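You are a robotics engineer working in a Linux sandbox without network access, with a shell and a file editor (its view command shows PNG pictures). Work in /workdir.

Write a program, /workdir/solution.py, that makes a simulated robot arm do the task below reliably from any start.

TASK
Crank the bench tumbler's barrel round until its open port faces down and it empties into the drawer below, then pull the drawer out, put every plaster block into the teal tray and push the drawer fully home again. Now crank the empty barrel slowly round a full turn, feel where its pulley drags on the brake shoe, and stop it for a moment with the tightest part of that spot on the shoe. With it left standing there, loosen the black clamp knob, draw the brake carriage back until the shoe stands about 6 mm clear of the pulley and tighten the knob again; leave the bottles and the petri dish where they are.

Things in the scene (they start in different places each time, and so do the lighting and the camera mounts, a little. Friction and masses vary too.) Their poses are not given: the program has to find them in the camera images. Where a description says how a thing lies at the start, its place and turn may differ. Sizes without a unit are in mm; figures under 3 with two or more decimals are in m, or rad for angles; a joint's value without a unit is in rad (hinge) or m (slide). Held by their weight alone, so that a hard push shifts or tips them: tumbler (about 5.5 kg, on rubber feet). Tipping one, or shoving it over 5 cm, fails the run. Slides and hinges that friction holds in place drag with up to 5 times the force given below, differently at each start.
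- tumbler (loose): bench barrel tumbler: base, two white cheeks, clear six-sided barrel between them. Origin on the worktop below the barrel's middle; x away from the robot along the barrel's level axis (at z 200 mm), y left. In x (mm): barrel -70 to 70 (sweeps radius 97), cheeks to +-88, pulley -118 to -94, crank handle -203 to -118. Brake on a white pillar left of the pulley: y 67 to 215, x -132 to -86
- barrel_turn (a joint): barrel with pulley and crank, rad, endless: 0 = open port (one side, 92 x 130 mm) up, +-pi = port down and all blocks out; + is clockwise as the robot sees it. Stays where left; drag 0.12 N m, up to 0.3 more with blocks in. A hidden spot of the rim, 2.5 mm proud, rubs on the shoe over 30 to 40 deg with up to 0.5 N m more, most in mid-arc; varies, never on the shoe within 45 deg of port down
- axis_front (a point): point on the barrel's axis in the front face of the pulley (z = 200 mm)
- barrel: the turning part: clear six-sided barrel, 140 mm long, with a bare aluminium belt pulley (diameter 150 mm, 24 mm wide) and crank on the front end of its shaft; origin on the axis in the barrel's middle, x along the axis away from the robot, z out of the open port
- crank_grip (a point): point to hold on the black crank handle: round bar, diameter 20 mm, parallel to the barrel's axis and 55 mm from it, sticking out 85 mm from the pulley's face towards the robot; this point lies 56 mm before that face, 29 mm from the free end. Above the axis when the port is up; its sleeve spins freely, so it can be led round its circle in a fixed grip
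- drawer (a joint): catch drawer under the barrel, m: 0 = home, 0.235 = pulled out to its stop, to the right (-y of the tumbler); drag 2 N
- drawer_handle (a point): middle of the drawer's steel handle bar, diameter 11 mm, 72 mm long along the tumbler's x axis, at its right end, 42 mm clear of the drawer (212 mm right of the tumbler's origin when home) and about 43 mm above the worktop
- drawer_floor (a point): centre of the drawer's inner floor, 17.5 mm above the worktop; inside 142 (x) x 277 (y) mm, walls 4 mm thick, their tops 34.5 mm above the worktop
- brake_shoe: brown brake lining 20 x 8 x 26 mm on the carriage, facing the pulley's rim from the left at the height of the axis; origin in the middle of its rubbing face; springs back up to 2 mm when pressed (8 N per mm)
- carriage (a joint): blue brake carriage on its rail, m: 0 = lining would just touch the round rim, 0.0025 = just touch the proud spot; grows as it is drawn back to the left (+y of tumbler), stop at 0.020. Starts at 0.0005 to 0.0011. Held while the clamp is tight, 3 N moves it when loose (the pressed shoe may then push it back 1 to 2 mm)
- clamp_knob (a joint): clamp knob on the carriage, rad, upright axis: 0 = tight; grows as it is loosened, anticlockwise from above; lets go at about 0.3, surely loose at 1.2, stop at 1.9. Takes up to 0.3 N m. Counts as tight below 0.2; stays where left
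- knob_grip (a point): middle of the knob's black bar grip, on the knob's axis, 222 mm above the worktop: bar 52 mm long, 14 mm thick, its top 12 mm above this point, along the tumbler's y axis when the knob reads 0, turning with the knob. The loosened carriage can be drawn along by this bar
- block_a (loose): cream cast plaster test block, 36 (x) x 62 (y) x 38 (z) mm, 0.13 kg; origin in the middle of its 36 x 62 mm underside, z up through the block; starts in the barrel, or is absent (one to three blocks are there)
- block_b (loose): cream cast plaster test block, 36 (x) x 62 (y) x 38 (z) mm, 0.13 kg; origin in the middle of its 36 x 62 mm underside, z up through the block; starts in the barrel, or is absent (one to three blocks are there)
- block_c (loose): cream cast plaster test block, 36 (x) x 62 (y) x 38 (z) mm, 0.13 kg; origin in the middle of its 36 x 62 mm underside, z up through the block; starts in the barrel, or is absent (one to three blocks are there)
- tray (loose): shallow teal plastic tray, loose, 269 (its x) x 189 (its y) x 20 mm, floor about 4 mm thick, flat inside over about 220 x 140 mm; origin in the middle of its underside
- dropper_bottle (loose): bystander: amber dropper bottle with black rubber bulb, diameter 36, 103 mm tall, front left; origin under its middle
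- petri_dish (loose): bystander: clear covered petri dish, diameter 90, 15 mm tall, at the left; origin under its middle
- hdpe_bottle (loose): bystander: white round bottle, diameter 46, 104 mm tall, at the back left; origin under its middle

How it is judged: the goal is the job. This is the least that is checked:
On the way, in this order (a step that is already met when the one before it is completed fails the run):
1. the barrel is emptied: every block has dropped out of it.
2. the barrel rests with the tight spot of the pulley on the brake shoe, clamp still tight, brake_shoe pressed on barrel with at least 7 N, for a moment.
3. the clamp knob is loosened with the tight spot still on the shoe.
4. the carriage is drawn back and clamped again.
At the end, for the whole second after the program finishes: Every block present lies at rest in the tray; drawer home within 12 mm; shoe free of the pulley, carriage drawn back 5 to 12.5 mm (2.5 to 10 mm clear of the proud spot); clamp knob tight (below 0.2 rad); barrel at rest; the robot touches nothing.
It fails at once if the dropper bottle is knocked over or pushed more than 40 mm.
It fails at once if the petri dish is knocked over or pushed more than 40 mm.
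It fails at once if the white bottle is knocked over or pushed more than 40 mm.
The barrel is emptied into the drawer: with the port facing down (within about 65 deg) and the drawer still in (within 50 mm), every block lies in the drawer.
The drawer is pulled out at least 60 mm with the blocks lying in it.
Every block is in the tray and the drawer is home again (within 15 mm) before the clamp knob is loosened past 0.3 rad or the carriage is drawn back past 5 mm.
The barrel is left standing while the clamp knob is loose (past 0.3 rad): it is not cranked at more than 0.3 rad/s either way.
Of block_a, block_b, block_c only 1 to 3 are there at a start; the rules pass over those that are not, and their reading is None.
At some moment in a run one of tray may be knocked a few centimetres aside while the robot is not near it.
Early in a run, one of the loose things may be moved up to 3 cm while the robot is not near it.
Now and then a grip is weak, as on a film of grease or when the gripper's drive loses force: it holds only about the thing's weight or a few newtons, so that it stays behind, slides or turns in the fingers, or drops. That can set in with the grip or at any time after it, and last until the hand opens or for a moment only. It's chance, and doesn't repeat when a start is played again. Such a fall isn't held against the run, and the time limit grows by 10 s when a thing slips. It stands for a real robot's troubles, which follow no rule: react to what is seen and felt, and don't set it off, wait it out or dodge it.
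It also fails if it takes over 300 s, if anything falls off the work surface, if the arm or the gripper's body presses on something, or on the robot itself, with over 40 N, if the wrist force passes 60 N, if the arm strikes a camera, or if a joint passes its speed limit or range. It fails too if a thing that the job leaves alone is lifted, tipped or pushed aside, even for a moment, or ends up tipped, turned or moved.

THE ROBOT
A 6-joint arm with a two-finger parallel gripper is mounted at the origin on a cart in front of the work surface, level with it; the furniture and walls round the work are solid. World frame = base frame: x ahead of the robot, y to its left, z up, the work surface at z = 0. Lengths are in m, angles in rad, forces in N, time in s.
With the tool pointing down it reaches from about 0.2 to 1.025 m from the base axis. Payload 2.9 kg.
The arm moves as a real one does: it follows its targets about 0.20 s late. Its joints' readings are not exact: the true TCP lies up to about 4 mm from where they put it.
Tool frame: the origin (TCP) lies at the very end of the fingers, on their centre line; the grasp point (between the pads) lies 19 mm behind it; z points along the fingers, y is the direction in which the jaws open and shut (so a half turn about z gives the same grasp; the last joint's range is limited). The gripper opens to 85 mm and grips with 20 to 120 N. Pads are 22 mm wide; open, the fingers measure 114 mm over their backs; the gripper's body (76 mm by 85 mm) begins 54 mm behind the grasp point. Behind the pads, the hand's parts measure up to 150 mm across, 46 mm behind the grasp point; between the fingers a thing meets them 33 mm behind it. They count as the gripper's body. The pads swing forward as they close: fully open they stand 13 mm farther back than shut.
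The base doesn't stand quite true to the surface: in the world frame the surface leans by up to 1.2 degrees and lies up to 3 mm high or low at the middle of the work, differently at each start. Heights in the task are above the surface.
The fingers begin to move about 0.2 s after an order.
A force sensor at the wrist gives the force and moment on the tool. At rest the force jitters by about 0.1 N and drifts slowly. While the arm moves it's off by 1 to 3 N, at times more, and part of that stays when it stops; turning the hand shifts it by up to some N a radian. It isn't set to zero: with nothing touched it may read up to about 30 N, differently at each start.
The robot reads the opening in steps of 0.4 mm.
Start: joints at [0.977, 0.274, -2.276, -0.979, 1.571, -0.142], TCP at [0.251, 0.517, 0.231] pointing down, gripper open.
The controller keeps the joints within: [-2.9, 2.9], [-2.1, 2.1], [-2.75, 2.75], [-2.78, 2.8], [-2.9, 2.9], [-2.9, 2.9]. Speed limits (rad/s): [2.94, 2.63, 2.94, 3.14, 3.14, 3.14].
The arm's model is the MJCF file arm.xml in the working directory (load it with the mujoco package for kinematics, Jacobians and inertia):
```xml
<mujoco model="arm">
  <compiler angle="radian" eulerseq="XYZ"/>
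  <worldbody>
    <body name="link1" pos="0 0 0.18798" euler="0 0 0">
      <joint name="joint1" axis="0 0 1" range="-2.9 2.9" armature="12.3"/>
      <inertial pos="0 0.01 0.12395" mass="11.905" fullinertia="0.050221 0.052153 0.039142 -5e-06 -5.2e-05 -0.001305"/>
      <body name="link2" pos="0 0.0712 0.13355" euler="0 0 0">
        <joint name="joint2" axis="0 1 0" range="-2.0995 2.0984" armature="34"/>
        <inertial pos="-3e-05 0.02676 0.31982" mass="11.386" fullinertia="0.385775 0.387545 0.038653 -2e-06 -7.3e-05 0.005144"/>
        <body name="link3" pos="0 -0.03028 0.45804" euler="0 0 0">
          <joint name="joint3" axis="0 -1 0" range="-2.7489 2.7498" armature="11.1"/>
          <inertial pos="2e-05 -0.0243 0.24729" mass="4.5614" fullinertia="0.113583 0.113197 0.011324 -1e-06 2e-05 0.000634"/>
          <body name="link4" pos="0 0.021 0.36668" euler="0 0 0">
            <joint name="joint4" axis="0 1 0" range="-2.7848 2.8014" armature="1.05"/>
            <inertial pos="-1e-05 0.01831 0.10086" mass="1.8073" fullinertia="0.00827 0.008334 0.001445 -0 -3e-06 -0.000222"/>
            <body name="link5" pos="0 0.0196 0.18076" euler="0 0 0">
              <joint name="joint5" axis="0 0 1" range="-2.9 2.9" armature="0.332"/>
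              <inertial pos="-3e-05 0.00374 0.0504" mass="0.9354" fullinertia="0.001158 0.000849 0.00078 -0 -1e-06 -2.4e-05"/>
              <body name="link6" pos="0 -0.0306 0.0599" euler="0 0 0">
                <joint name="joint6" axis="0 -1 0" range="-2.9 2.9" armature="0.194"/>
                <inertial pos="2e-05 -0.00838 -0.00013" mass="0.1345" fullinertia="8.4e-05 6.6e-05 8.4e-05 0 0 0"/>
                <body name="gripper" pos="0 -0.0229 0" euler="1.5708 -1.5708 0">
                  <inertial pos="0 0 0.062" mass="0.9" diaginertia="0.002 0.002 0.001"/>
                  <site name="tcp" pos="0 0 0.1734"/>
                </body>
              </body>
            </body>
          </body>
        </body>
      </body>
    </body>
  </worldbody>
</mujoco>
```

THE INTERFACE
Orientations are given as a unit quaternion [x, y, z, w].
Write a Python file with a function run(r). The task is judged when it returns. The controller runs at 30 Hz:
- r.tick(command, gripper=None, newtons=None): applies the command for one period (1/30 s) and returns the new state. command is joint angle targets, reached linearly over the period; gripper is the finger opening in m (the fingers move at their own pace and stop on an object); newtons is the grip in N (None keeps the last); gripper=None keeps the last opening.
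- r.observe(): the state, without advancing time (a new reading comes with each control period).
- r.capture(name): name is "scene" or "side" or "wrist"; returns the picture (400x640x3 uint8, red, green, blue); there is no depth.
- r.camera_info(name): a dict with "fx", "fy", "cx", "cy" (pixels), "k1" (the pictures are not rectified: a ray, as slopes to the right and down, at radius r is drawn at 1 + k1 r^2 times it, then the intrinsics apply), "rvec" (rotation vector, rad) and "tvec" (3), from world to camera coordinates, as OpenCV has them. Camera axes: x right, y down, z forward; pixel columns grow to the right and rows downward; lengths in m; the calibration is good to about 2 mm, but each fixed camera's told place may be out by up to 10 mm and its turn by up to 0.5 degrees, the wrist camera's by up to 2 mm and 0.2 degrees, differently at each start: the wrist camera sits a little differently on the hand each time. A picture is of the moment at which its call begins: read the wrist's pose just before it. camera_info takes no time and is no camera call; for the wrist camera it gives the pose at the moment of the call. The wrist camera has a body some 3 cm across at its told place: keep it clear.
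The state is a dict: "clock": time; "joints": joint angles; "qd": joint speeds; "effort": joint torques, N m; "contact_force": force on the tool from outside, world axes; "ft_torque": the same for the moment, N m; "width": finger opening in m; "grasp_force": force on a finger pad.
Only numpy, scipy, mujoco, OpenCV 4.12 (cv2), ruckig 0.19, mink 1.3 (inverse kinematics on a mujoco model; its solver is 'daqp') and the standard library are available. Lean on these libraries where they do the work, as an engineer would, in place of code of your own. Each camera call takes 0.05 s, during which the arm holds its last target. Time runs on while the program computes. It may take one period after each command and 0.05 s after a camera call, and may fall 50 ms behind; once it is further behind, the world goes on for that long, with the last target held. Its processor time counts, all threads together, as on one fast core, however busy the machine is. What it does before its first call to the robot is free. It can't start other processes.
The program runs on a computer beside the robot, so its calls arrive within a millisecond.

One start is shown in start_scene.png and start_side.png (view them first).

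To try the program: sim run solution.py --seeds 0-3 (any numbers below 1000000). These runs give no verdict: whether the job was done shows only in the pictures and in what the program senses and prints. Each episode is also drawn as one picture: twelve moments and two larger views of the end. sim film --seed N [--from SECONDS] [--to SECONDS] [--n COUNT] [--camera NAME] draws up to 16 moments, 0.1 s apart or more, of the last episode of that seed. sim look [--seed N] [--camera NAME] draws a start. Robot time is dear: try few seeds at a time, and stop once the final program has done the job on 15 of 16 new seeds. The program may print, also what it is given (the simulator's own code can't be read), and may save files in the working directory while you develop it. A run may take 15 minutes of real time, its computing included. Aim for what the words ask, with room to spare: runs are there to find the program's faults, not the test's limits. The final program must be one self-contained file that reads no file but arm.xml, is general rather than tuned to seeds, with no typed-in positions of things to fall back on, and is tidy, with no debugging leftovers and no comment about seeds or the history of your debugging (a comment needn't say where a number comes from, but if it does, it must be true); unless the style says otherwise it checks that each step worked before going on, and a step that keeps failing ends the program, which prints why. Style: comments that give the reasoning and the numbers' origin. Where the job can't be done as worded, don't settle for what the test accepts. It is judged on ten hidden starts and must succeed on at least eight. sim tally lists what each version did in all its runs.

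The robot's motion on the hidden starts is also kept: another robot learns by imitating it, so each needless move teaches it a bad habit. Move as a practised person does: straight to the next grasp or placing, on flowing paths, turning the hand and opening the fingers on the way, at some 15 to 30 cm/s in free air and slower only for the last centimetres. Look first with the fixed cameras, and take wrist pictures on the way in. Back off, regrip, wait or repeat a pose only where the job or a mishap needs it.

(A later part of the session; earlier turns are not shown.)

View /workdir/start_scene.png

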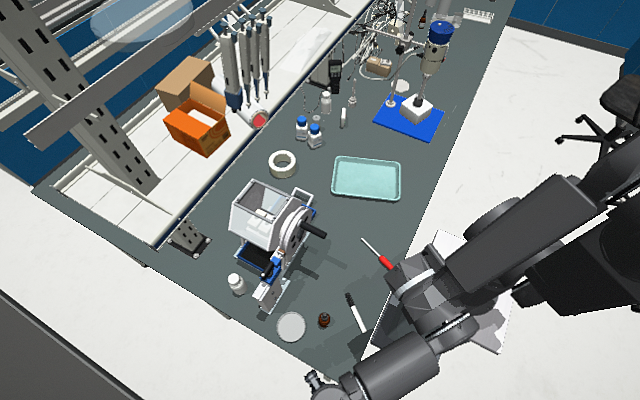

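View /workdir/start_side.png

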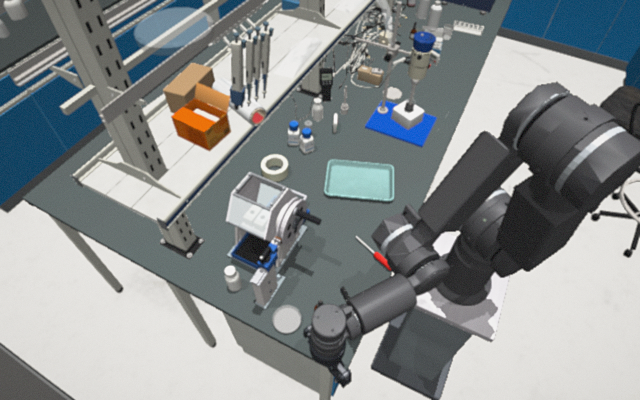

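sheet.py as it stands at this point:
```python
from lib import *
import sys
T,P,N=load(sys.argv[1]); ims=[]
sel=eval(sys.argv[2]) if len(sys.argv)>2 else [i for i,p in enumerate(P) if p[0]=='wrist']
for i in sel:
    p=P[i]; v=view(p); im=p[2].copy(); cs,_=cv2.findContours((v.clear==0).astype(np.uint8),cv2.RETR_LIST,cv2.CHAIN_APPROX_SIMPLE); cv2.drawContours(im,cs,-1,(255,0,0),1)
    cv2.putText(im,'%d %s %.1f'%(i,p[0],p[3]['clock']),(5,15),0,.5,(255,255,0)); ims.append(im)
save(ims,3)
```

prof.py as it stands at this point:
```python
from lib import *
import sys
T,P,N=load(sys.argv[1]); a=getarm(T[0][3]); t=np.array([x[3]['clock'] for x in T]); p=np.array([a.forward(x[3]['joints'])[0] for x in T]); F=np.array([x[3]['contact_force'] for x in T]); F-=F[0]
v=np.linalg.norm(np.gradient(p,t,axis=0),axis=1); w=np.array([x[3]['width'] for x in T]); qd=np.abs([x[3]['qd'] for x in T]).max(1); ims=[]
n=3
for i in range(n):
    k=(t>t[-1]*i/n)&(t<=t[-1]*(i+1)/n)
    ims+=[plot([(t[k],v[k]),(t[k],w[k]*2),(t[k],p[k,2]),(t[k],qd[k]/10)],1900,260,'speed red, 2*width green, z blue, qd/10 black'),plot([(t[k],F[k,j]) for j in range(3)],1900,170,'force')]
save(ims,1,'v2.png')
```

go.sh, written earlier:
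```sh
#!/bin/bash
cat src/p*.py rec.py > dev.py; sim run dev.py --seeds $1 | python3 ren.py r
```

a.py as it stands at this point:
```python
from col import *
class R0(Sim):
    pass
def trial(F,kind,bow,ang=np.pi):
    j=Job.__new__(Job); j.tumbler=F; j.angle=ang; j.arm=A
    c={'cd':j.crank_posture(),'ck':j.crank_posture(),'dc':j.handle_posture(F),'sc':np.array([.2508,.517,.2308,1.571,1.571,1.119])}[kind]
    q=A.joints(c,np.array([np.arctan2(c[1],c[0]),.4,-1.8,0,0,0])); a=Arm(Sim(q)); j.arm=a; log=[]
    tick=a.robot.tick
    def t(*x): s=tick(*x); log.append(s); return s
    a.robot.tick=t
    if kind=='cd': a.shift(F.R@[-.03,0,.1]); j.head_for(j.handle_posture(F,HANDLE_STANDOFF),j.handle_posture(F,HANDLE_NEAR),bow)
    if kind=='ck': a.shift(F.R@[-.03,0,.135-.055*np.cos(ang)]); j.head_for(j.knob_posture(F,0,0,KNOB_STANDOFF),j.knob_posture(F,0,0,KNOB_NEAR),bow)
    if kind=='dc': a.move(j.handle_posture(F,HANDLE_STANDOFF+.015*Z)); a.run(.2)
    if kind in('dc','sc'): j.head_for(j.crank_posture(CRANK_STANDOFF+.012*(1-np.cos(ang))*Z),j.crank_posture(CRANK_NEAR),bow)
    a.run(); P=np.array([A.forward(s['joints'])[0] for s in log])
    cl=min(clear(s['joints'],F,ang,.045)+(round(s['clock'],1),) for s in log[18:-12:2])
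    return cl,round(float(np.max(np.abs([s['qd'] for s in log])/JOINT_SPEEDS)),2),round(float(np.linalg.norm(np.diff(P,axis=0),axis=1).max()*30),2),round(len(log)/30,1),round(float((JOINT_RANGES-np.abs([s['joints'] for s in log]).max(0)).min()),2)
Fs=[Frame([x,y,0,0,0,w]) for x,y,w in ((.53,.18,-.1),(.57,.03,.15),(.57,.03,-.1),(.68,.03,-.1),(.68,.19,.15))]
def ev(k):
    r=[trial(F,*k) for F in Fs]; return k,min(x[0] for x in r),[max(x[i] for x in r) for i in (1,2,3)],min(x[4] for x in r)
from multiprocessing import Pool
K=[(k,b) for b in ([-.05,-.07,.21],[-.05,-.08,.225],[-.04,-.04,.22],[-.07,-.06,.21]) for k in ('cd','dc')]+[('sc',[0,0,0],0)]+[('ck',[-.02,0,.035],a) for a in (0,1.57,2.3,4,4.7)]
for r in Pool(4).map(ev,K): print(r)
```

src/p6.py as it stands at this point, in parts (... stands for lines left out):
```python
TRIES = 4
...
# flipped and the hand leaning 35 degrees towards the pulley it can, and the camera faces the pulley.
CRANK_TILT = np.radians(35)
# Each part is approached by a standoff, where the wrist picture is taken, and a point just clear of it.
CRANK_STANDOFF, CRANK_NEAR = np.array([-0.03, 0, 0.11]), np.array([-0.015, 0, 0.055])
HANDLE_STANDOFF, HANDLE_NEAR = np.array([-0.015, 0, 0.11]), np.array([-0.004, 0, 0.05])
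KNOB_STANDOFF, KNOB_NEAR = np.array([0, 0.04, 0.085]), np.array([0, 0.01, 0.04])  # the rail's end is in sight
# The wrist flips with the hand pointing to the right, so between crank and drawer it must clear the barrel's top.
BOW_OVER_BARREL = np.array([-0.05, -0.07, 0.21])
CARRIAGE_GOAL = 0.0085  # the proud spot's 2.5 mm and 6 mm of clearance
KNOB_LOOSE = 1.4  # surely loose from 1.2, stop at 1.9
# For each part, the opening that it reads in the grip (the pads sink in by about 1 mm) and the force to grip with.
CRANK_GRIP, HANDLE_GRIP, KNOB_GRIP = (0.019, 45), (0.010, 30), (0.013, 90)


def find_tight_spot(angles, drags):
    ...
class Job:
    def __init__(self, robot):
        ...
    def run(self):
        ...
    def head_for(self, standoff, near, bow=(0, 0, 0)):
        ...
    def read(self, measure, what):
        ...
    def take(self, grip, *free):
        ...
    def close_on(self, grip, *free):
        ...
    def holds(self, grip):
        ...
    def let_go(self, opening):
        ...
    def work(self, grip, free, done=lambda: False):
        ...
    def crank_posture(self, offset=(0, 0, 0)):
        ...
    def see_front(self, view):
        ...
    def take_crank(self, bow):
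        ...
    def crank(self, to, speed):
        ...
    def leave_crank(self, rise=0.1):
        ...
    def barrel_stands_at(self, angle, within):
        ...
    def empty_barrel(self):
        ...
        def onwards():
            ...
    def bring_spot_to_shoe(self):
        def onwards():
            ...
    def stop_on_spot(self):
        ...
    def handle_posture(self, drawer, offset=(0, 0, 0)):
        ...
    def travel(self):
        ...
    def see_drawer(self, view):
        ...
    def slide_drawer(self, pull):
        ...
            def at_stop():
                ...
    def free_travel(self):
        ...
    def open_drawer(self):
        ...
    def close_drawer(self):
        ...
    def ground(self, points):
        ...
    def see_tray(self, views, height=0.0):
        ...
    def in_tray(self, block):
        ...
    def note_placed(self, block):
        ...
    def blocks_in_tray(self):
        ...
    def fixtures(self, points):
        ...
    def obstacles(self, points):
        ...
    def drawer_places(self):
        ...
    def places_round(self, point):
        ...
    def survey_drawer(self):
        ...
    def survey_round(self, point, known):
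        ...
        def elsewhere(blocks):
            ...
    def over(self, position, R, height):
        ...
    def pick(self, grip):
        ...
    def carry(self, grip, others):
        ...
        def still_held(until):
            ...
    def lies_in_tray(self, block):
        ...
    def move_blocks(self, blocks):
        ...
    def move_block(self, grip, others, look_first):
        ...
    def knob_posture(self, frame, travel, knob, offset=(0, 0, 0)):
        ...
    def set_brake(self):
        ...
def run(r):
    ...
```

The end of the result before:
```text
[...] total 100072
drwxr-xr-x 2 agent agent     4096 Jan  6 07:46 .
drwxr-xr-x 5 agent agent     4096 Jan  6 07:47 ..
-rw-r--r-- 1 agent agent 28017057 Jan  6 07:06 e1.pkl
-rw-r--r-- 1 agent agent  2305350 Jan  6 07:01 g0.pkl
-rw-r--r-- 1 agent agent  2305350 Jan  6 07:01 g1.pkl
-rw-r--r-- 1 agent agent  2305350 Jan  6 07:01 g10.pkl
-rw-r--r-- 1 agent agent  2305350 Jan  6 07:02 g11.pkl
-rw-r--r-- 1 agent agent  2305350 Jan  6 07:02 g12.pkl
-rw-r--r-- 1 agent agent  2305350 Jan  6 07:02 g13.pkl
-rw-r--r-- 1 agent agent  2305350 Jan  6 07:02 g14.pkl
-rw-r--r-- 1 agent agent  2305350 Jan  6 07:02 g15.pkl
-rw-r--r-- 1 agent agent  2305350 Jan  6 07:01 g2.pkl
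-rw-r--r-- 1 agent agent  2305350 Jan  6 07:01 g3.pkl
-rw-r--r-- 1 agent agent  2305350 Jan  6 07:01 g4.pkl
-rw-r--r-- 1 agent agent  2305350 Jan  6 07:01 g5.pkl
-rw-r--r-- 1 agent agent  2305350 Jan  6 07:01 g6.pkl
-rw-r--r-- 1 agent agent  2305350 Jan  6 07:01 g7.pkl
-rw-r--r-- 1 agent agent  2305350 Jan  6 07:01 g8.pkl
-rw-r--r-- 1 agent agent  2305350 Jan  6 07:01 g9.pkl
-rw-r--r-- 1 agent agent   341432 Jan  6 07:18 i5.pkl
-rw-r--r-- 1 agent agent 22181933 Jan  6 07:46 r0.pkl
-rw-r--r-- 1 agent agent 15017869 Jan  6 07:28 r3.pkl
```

```bash
cd /workdir && sed -n 160,345p src/p6.py
```

```bash
cd /workdir && sed -i 's/for b in (\[-.05,-.07,.21\],\[-.05,-.08,.225\],\[-.04,-.04,.22\],\[-.07,-.06,.21\])/for b in ([-.05,-.09,.24],[-.06,-.08,.235])/; s/+\[(.sc.,\[0,0,0\],0)\].*$//' a.py && time python3 a.py
```

```text
            print("missed the crank")
            self.leave_crank()
            bow = (0, 0, 0)
        raise Failure("cannot get hold of the crank")

    def crank(self, to, speed):
        """Lead the handle round to an angle; returns the angles passed and the drags, or None on a slip.

        The circle's centre gives way to the radial and axial forces.  If it has to go far, the handle has
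        slid in the pads, and the angles can no longer be trusted.
        """
        arm, T = self.arm, self.tumbler.R
        R, start, way = arm.forward(arm.q)[1], self.angle, np.sign(to - self.angle)
        ramp = Ramp(abs(to - start), speed, 1.2, 5)
        centre = first_centre = arm.base[:3] - CRANK_RADIUS * T @ spoke(start)
        t, rate, felt = 0.0, 1.0, []
        while t < ramp.duration + 0.2:
            t += rate * DT
            self.angle = start + way * ramp(t)
            out = unit((arm.tcp - centre) @ T * [0, 1, 1])
            centre = centre + arm.give(T @ out, T[:, 0])
            arm.base = arm.solve(centre + CRANK_RADIUS * T @ spoke(self.angle), R, q=arm.q)
            felt.append((self.angle + wrap(np.arctan2(-out[1], out[2]) - self.angle),
                         -way * arm.force @ T @ np.cross(X, out)))
            arm.tick()
            note('crank',*felt[-1],arm.force@T@out,arm.force@T[:,0],*(centre-first_centre)@T)
            # Slow down while the side force is high, to let the centre catch up.
            side = np.hypot(arm.force @ T @ out, arm.force @ T[:, 0])
            rate += 0.3 * (np.clip(2 - side / 18, 0.2, 1) - rate)
            if (not self.holds(CRANK_GRIP) or np.linalg.norm(arm.force) > 45
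                    or np.linalg.norm(centre - first_centre) > 0.008):
                print("the crank slipped in the grip or is stuck", arm.width, arm.state['grasp_force'], arm.force, centre-first_centre)
                return None
        return np.array(felt).T

    def leave_crank(self, rise=0.1):
        self.let_go(0.04)
        self.arm.shift(self.tumbler.R @ [CRANK_STANDOFF[0], 0, rise])

    def barrel_stands_at(self, angle, within):
        """Check the barrel's turn as the hand rises from the crank on the queued way; if it is not so, stop there."""
        arm = self.arm
        clear = max(0.27, 0.26 + CRANK_RADIUS * np.cos(self.angle))  # the pulley is in sight above the fingertips
        while self.tumbler.local(arm.tcp)[2] < clear and arm.time_left > 0:
            arm.tick()
        if self.see_front(arm.look()) is None:
            arm.halt()
            arm.move(self.crank_posture(CRANK_STANDOFF + 0.03 * Z))
            arm.run()
            self.read(self.see_front, "the pulley")
        print(f"barrel stands at {self.angle:.3f}, wanted {angle:.3f}")
        if abs(wrap(self.angle - angle)) > within:
            print("the barrel does not stand where the hand left it")
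            arm.halt()
            return False
        return True

    def empty_barrel(self):
        """Crank clockwise: the blocks then slide out towards the drawer's handle, the end that comes out first."""
        def onwards():
            self.head_for(self.handle_posture(self.tumbler, HANDLE_STANDOFF),
                          self.handle_posture(self.tumbler, HANDLE_NEAR), BOW_OVER_BARREL)

        for attempt in range(TRIES):
            self.take_crank((0, 0, 0))
            turned = self.crank(np.pi, 0.8) is not None
            self.leave_crank()
            if turned:
                onwards()
                if self.barrel_stands_at(np.pi, 0.2):
                    if self.arm.time_left == 0:
                        onwards()
                    return
        raise Failure("cannot crank the port round to face down")

    def bring_spot_to_shoe(self):
        def onwards():
            self.head_for(self.knob_posture(self.tumbler, CARRIAGE_START, 0, KNOB_STANDOFF),
                          self.knob_posture(self.tumbler, CARRIAGE_START, 0, KNOB_NEAR), (-0.02, 0, 0.035))

        for attempt in range(TRIES):
            self.take_crank(BOW_OVER_BARREL if attempt == 0 else (0, 0, 0))
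            if not self.stop_on_spot():
                self.leave_crank()
                continue
            # The way to the knob leads over the pulley's top, wherever the handle stands.
            self.leave_crank(0.135 - CRANK_RADIUS * np.cos(self.angle))
            onwards()
            if self.barrel_stands_at(self.angle, 0.09):
                if self.arm.time_left == 0:
                    self.arm.shift(max(0.32 - self.arm.goal[2], 0) * Z)
                    onwards()
                return
        raise Failure("cannot stop the barrel with its tight spot on the shoe")

    def stop_on_spot(self):
        """Feel round a full turn, go to the tight spot the shorter way, and check by the drag that it is on the shoe."""
        # The spot never rubs near port down, so a turn from there passes it whole; any other needs an overlap.
        overlap = 0 if abs(wrap(self.angle - np.pi)) < 0.3 else 1.4
        felt = self.crank(self.angle + 2 * np.pi + overlap, 0.7)
        spot = None if felt is None else find_tight_spot(*felt)
        if spot is None:
            print("felt no clear tight spot")
            return False
        middle, plain, extra = spot
        felt = self.crank(self.angle + wrap(middle - self.angle), 0.7)
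        if felt is None:
            return False
        angles, drags = felt
        to_go = np.abs(angles - angles[-1])
        if to_go[0] > 0.6:  # the sensor's offset counts the other way when turning back
            plain = np.median(drags[(to_go > 0.4) & (to_go < min(0.7, to_go[0] - 0.05))])
        arrival = np.median(drags[to_go < 0.06]) - plain
        print(f"the tight spot, at {np.degrees(wrap(middle)):.0f} deg, adds {extra:.1f} N; {arrival:.1f} N on stopping")
        self.arm.wait(0.3)
        return arrival > 0.75 * extra  # the drag follows the shoe's pressure, which is at least 11 N at the top

    # The drawer

    def handle_posture(self, drawer, offset=(0, 0, 0)):
        # The fingertips reach 14 mm below the bar's middle, which keeps them above the tray's rim.
        return self.arm.solve(drawer(DRAWER_HANDLE - 0.014 * Z + offset), drawer.R @ hand(0))

    @property
    def travel(self):
        return -self.home.local(self.drawer.origin)[1]

    def see_drawer(self, view):
        seen = measure_drawer(view, self.home, self.travel, self.arm.pace)
        if seen is not None:
            self.drawer = seen
        return seen

    def slide_drawer(self, pull):
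        """From above the handle, take it, slide the drawer out or home and let go; returns whether the grip held."""
        arm, R = self.arm, self.drawer.R
        free = R[:, 0], R[:, 2]
        arm.jaws(0.04)
        arm.move(self.handle_posture(self.drawer, 0.035 * Z), 0.15, overlap=0.5)
        arm.move(self.handle_posture(self.drawer), NEAR_SPEED, overlap=0.3)
        if pull:  # the tray may have been knocked into the drawer's way
            self.see_tray([arm.look("scene"), arm.look("side")])
        held = self.take(HANDLE_GRIP, R[:, 1])
        grasp = arm.goal[:3]
        if held and pull:
            arm.shift((self.travel - self.free_travel()) * R[:, 1], 0.13)
            held = self.work(HANDLE_GRIP, free)
        elif held:
            # The fingers flex by some mm, so the last of the way is pushed slowly until the stop is felt.
            arm.shift((self.travel - 0.003) * R[:, 1], 0.13)
            arm.shift(0.012 * R[:, 1], 0.012, overlap=0.2)
            drags = []

            def at_stop():
                drags.append(-arm.force @ R[:, 1])
                return arm.time_left < 1.1 and drags[-1] > max(np.median(drags), 2) + 5

            held = self.work(HANDLE_GRIP, free, at_stop)
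        if not held:
            print("the drawer's handle was missed or has slipped")
        self.drawer = Frame(self.drawer.p + np.r_[arm.goal[:3] - grasp, 0, 0, 0])
        self.let_go(0.04)
        return held

    def free_travel(self):
        """How far to pull: to just short of the stop, or of the tray if that leaves the blocks within reach."""
        rim = self.tray(TRAY_RIM)
        rim = rim[cv2.convexHull(rim[:, :2].astype(np.float32), returnPoints=False)[:, 0]]
        rim = self.home.local(np.linspace(rim, np.roll(rim, 1, axis=0), 30).reshape(-1, 3))
        ahead = -0.167 - rim[np.abs(rim[:, 0]) < 0.083, 1] - 0.01
        return np.clip(ahead.min(initial=1), 0.17, DRAWER_TRAVEL - 0.008)

    def open_drawer(self):
        """Pull the drawer out; returns the blocks in it."""
        arm = self.arm
        self.home = self.drawer = self.tumbler
        arm.run(until=0.55)
        self.home = self.read(self.see_drawer, "the drawer")
        self.tray = Frame(np.r_[self.ground(self.tray.origin), self.home.p[3:5], self.tray.p[5]])
        for _ in range(TRIES):
            if self.slide_drawer(pull=True):
                arm.shift(0.09 * Z)
                blocks = self.survey_drawer()
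                if self.travel > 0.16:
                    return blocks
            arm.shift(max(0.12 - arm.goal[2], 0) * Z)
```

```text
(('cd', [-0.05, -0.09, 0.24]), (0.041, 'barrel', 'cam', 2.6), [0.63, 0.27, 4.6], 0.19)
(('dc', [-0.05, -0.09, 0.24]), (0.036, 'pulley', 'j4', 0.6), [0.61, 0.28, 5.1], 0.2)
(('cd', [-0.06, -0.08, 0.235]), (0.034, 'barrel', 'cam', 2.6), [0.64, 0.27, 4.6], 0.19)
(('dc', [-0.06, -0.08, 0.235]), (0.036, 'pulley', 'j4', 0.6), [0.62, 0.28, 5.1], 0.2)

real	0m2.855s
user	0m7.907s
sys	0m0.210s
```

```bash
cd /workdir && sed -i 's/BOW_OVER_BARREL = np.array(\[-0.05, -0.07, 0.21\])/BOW_OVER_BARREL = np.array([-0.05, -0.09, 0.24])/' src/p6.py && time ./go.sh 1-2
```

```text
seed 1: ran (63.65 s, 0.22 s of it while the program computed)
  peaks (forces smoothed over 0.04 s; joint_speed as a share of its limit): {'wrist_N': 39.67, 'joint_speed': 0.55}
  printed:
    11.5 barrel stands at 3.126, wanted 3.142
    19.8 1 block(s) in the drawer
    19.8 grip size 0.062 room 0.0090 head 0.11 [ 0.0009 -0.0466  0.0365] [0. 0. 1.]
    23.0 tray moved [-0.0066 -0.0071 -0.      0.      0.     -0.0309]
    25.1 placed 1.05 [0.0026 0.0011 0.0173] [-0.0029 -0.0004 -0.0057]
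    30.4 the drawer is -0.2 mm from home
    51.0 the tight spot, at 17 deg, adds 8.9 N; 9.2 N on stopping
    52.7 barrel stands at 6.622, wanted 6.586
    55.4 the carriage is at 0.8 mm, the knob at 0.01 rad
    62.4 the carriage is at 6.8 mm, the knob at -0.01 rad
    62.4 done
seed 2: ran (63.53 s, 0.29 s of it while the program computed)
  peaks (forces smoothed over 0.04 s; joint_speed as a share of its limit): {'wrist_N': 30.94, 'joint_speed': 0.56}
  printed:
    11.5 barrel stands at 3.108, wanted 3.142
    19.9 1 block(s) in the drawer
    19.9 grip size 0.062 room 0.0090 head -0.04 [ 0.0405 -0.063   0.0365] [0. 0. 1.]
    23.3 tray moved [0. 0. 0. 0. 0. 0.]
    25.4 placed 1.00 [0.0671 0.0011 0.0197] [-0.0009  0.0011 -0.0033]
    31.3 the drawer is -0.5 mm from home
    51.0 the tight spot, at -55 deg, adds 12.4 N; 12.1 N on stopping
    52.5 barrel stands at 11.586, wanted 11.603
    55.2 the carriage is at 0.8 mm, the knob at 0.00 rad
    62.2 the carriage is at 10.2 mm, the knob at -0.01 rad
    62.2 done
seed 1 drawn, picture: /workdir/pics/film_27_1.png
seed 2 drawn, picture: /workdir/pics/film_27_2.png
2 run

real	2m22.503s
user	0m0.092s
sys	0m0.020s
```

View /workdir/pics/film_27_1.png

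```bash
cd /workdir && python3 sheet.py r1 && python3 prof.py r1
```

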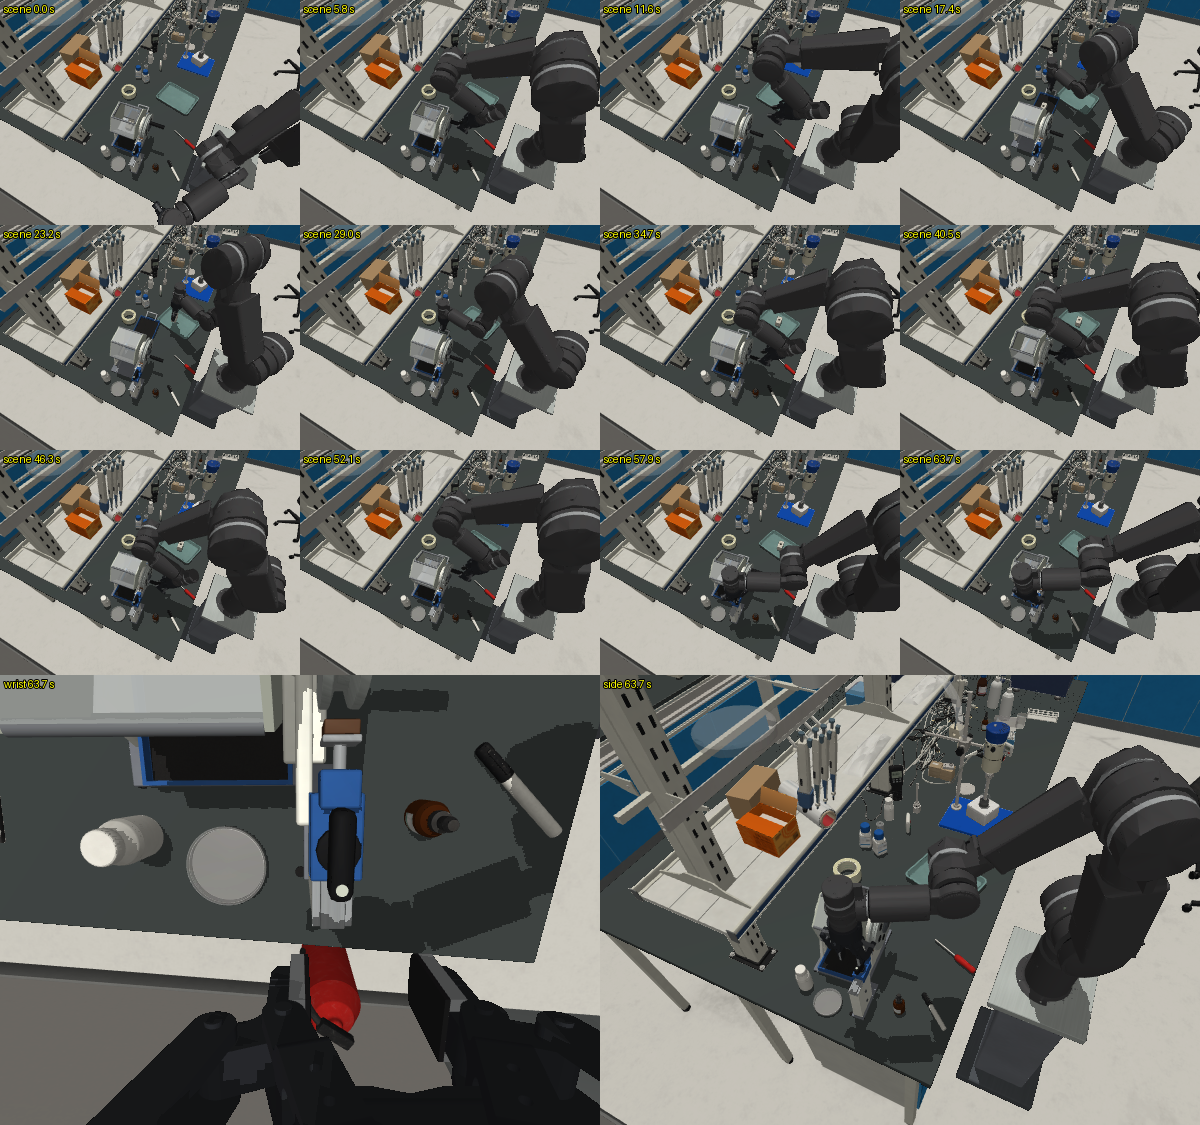

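View /workdir/v2.png

View /workdir/v.png

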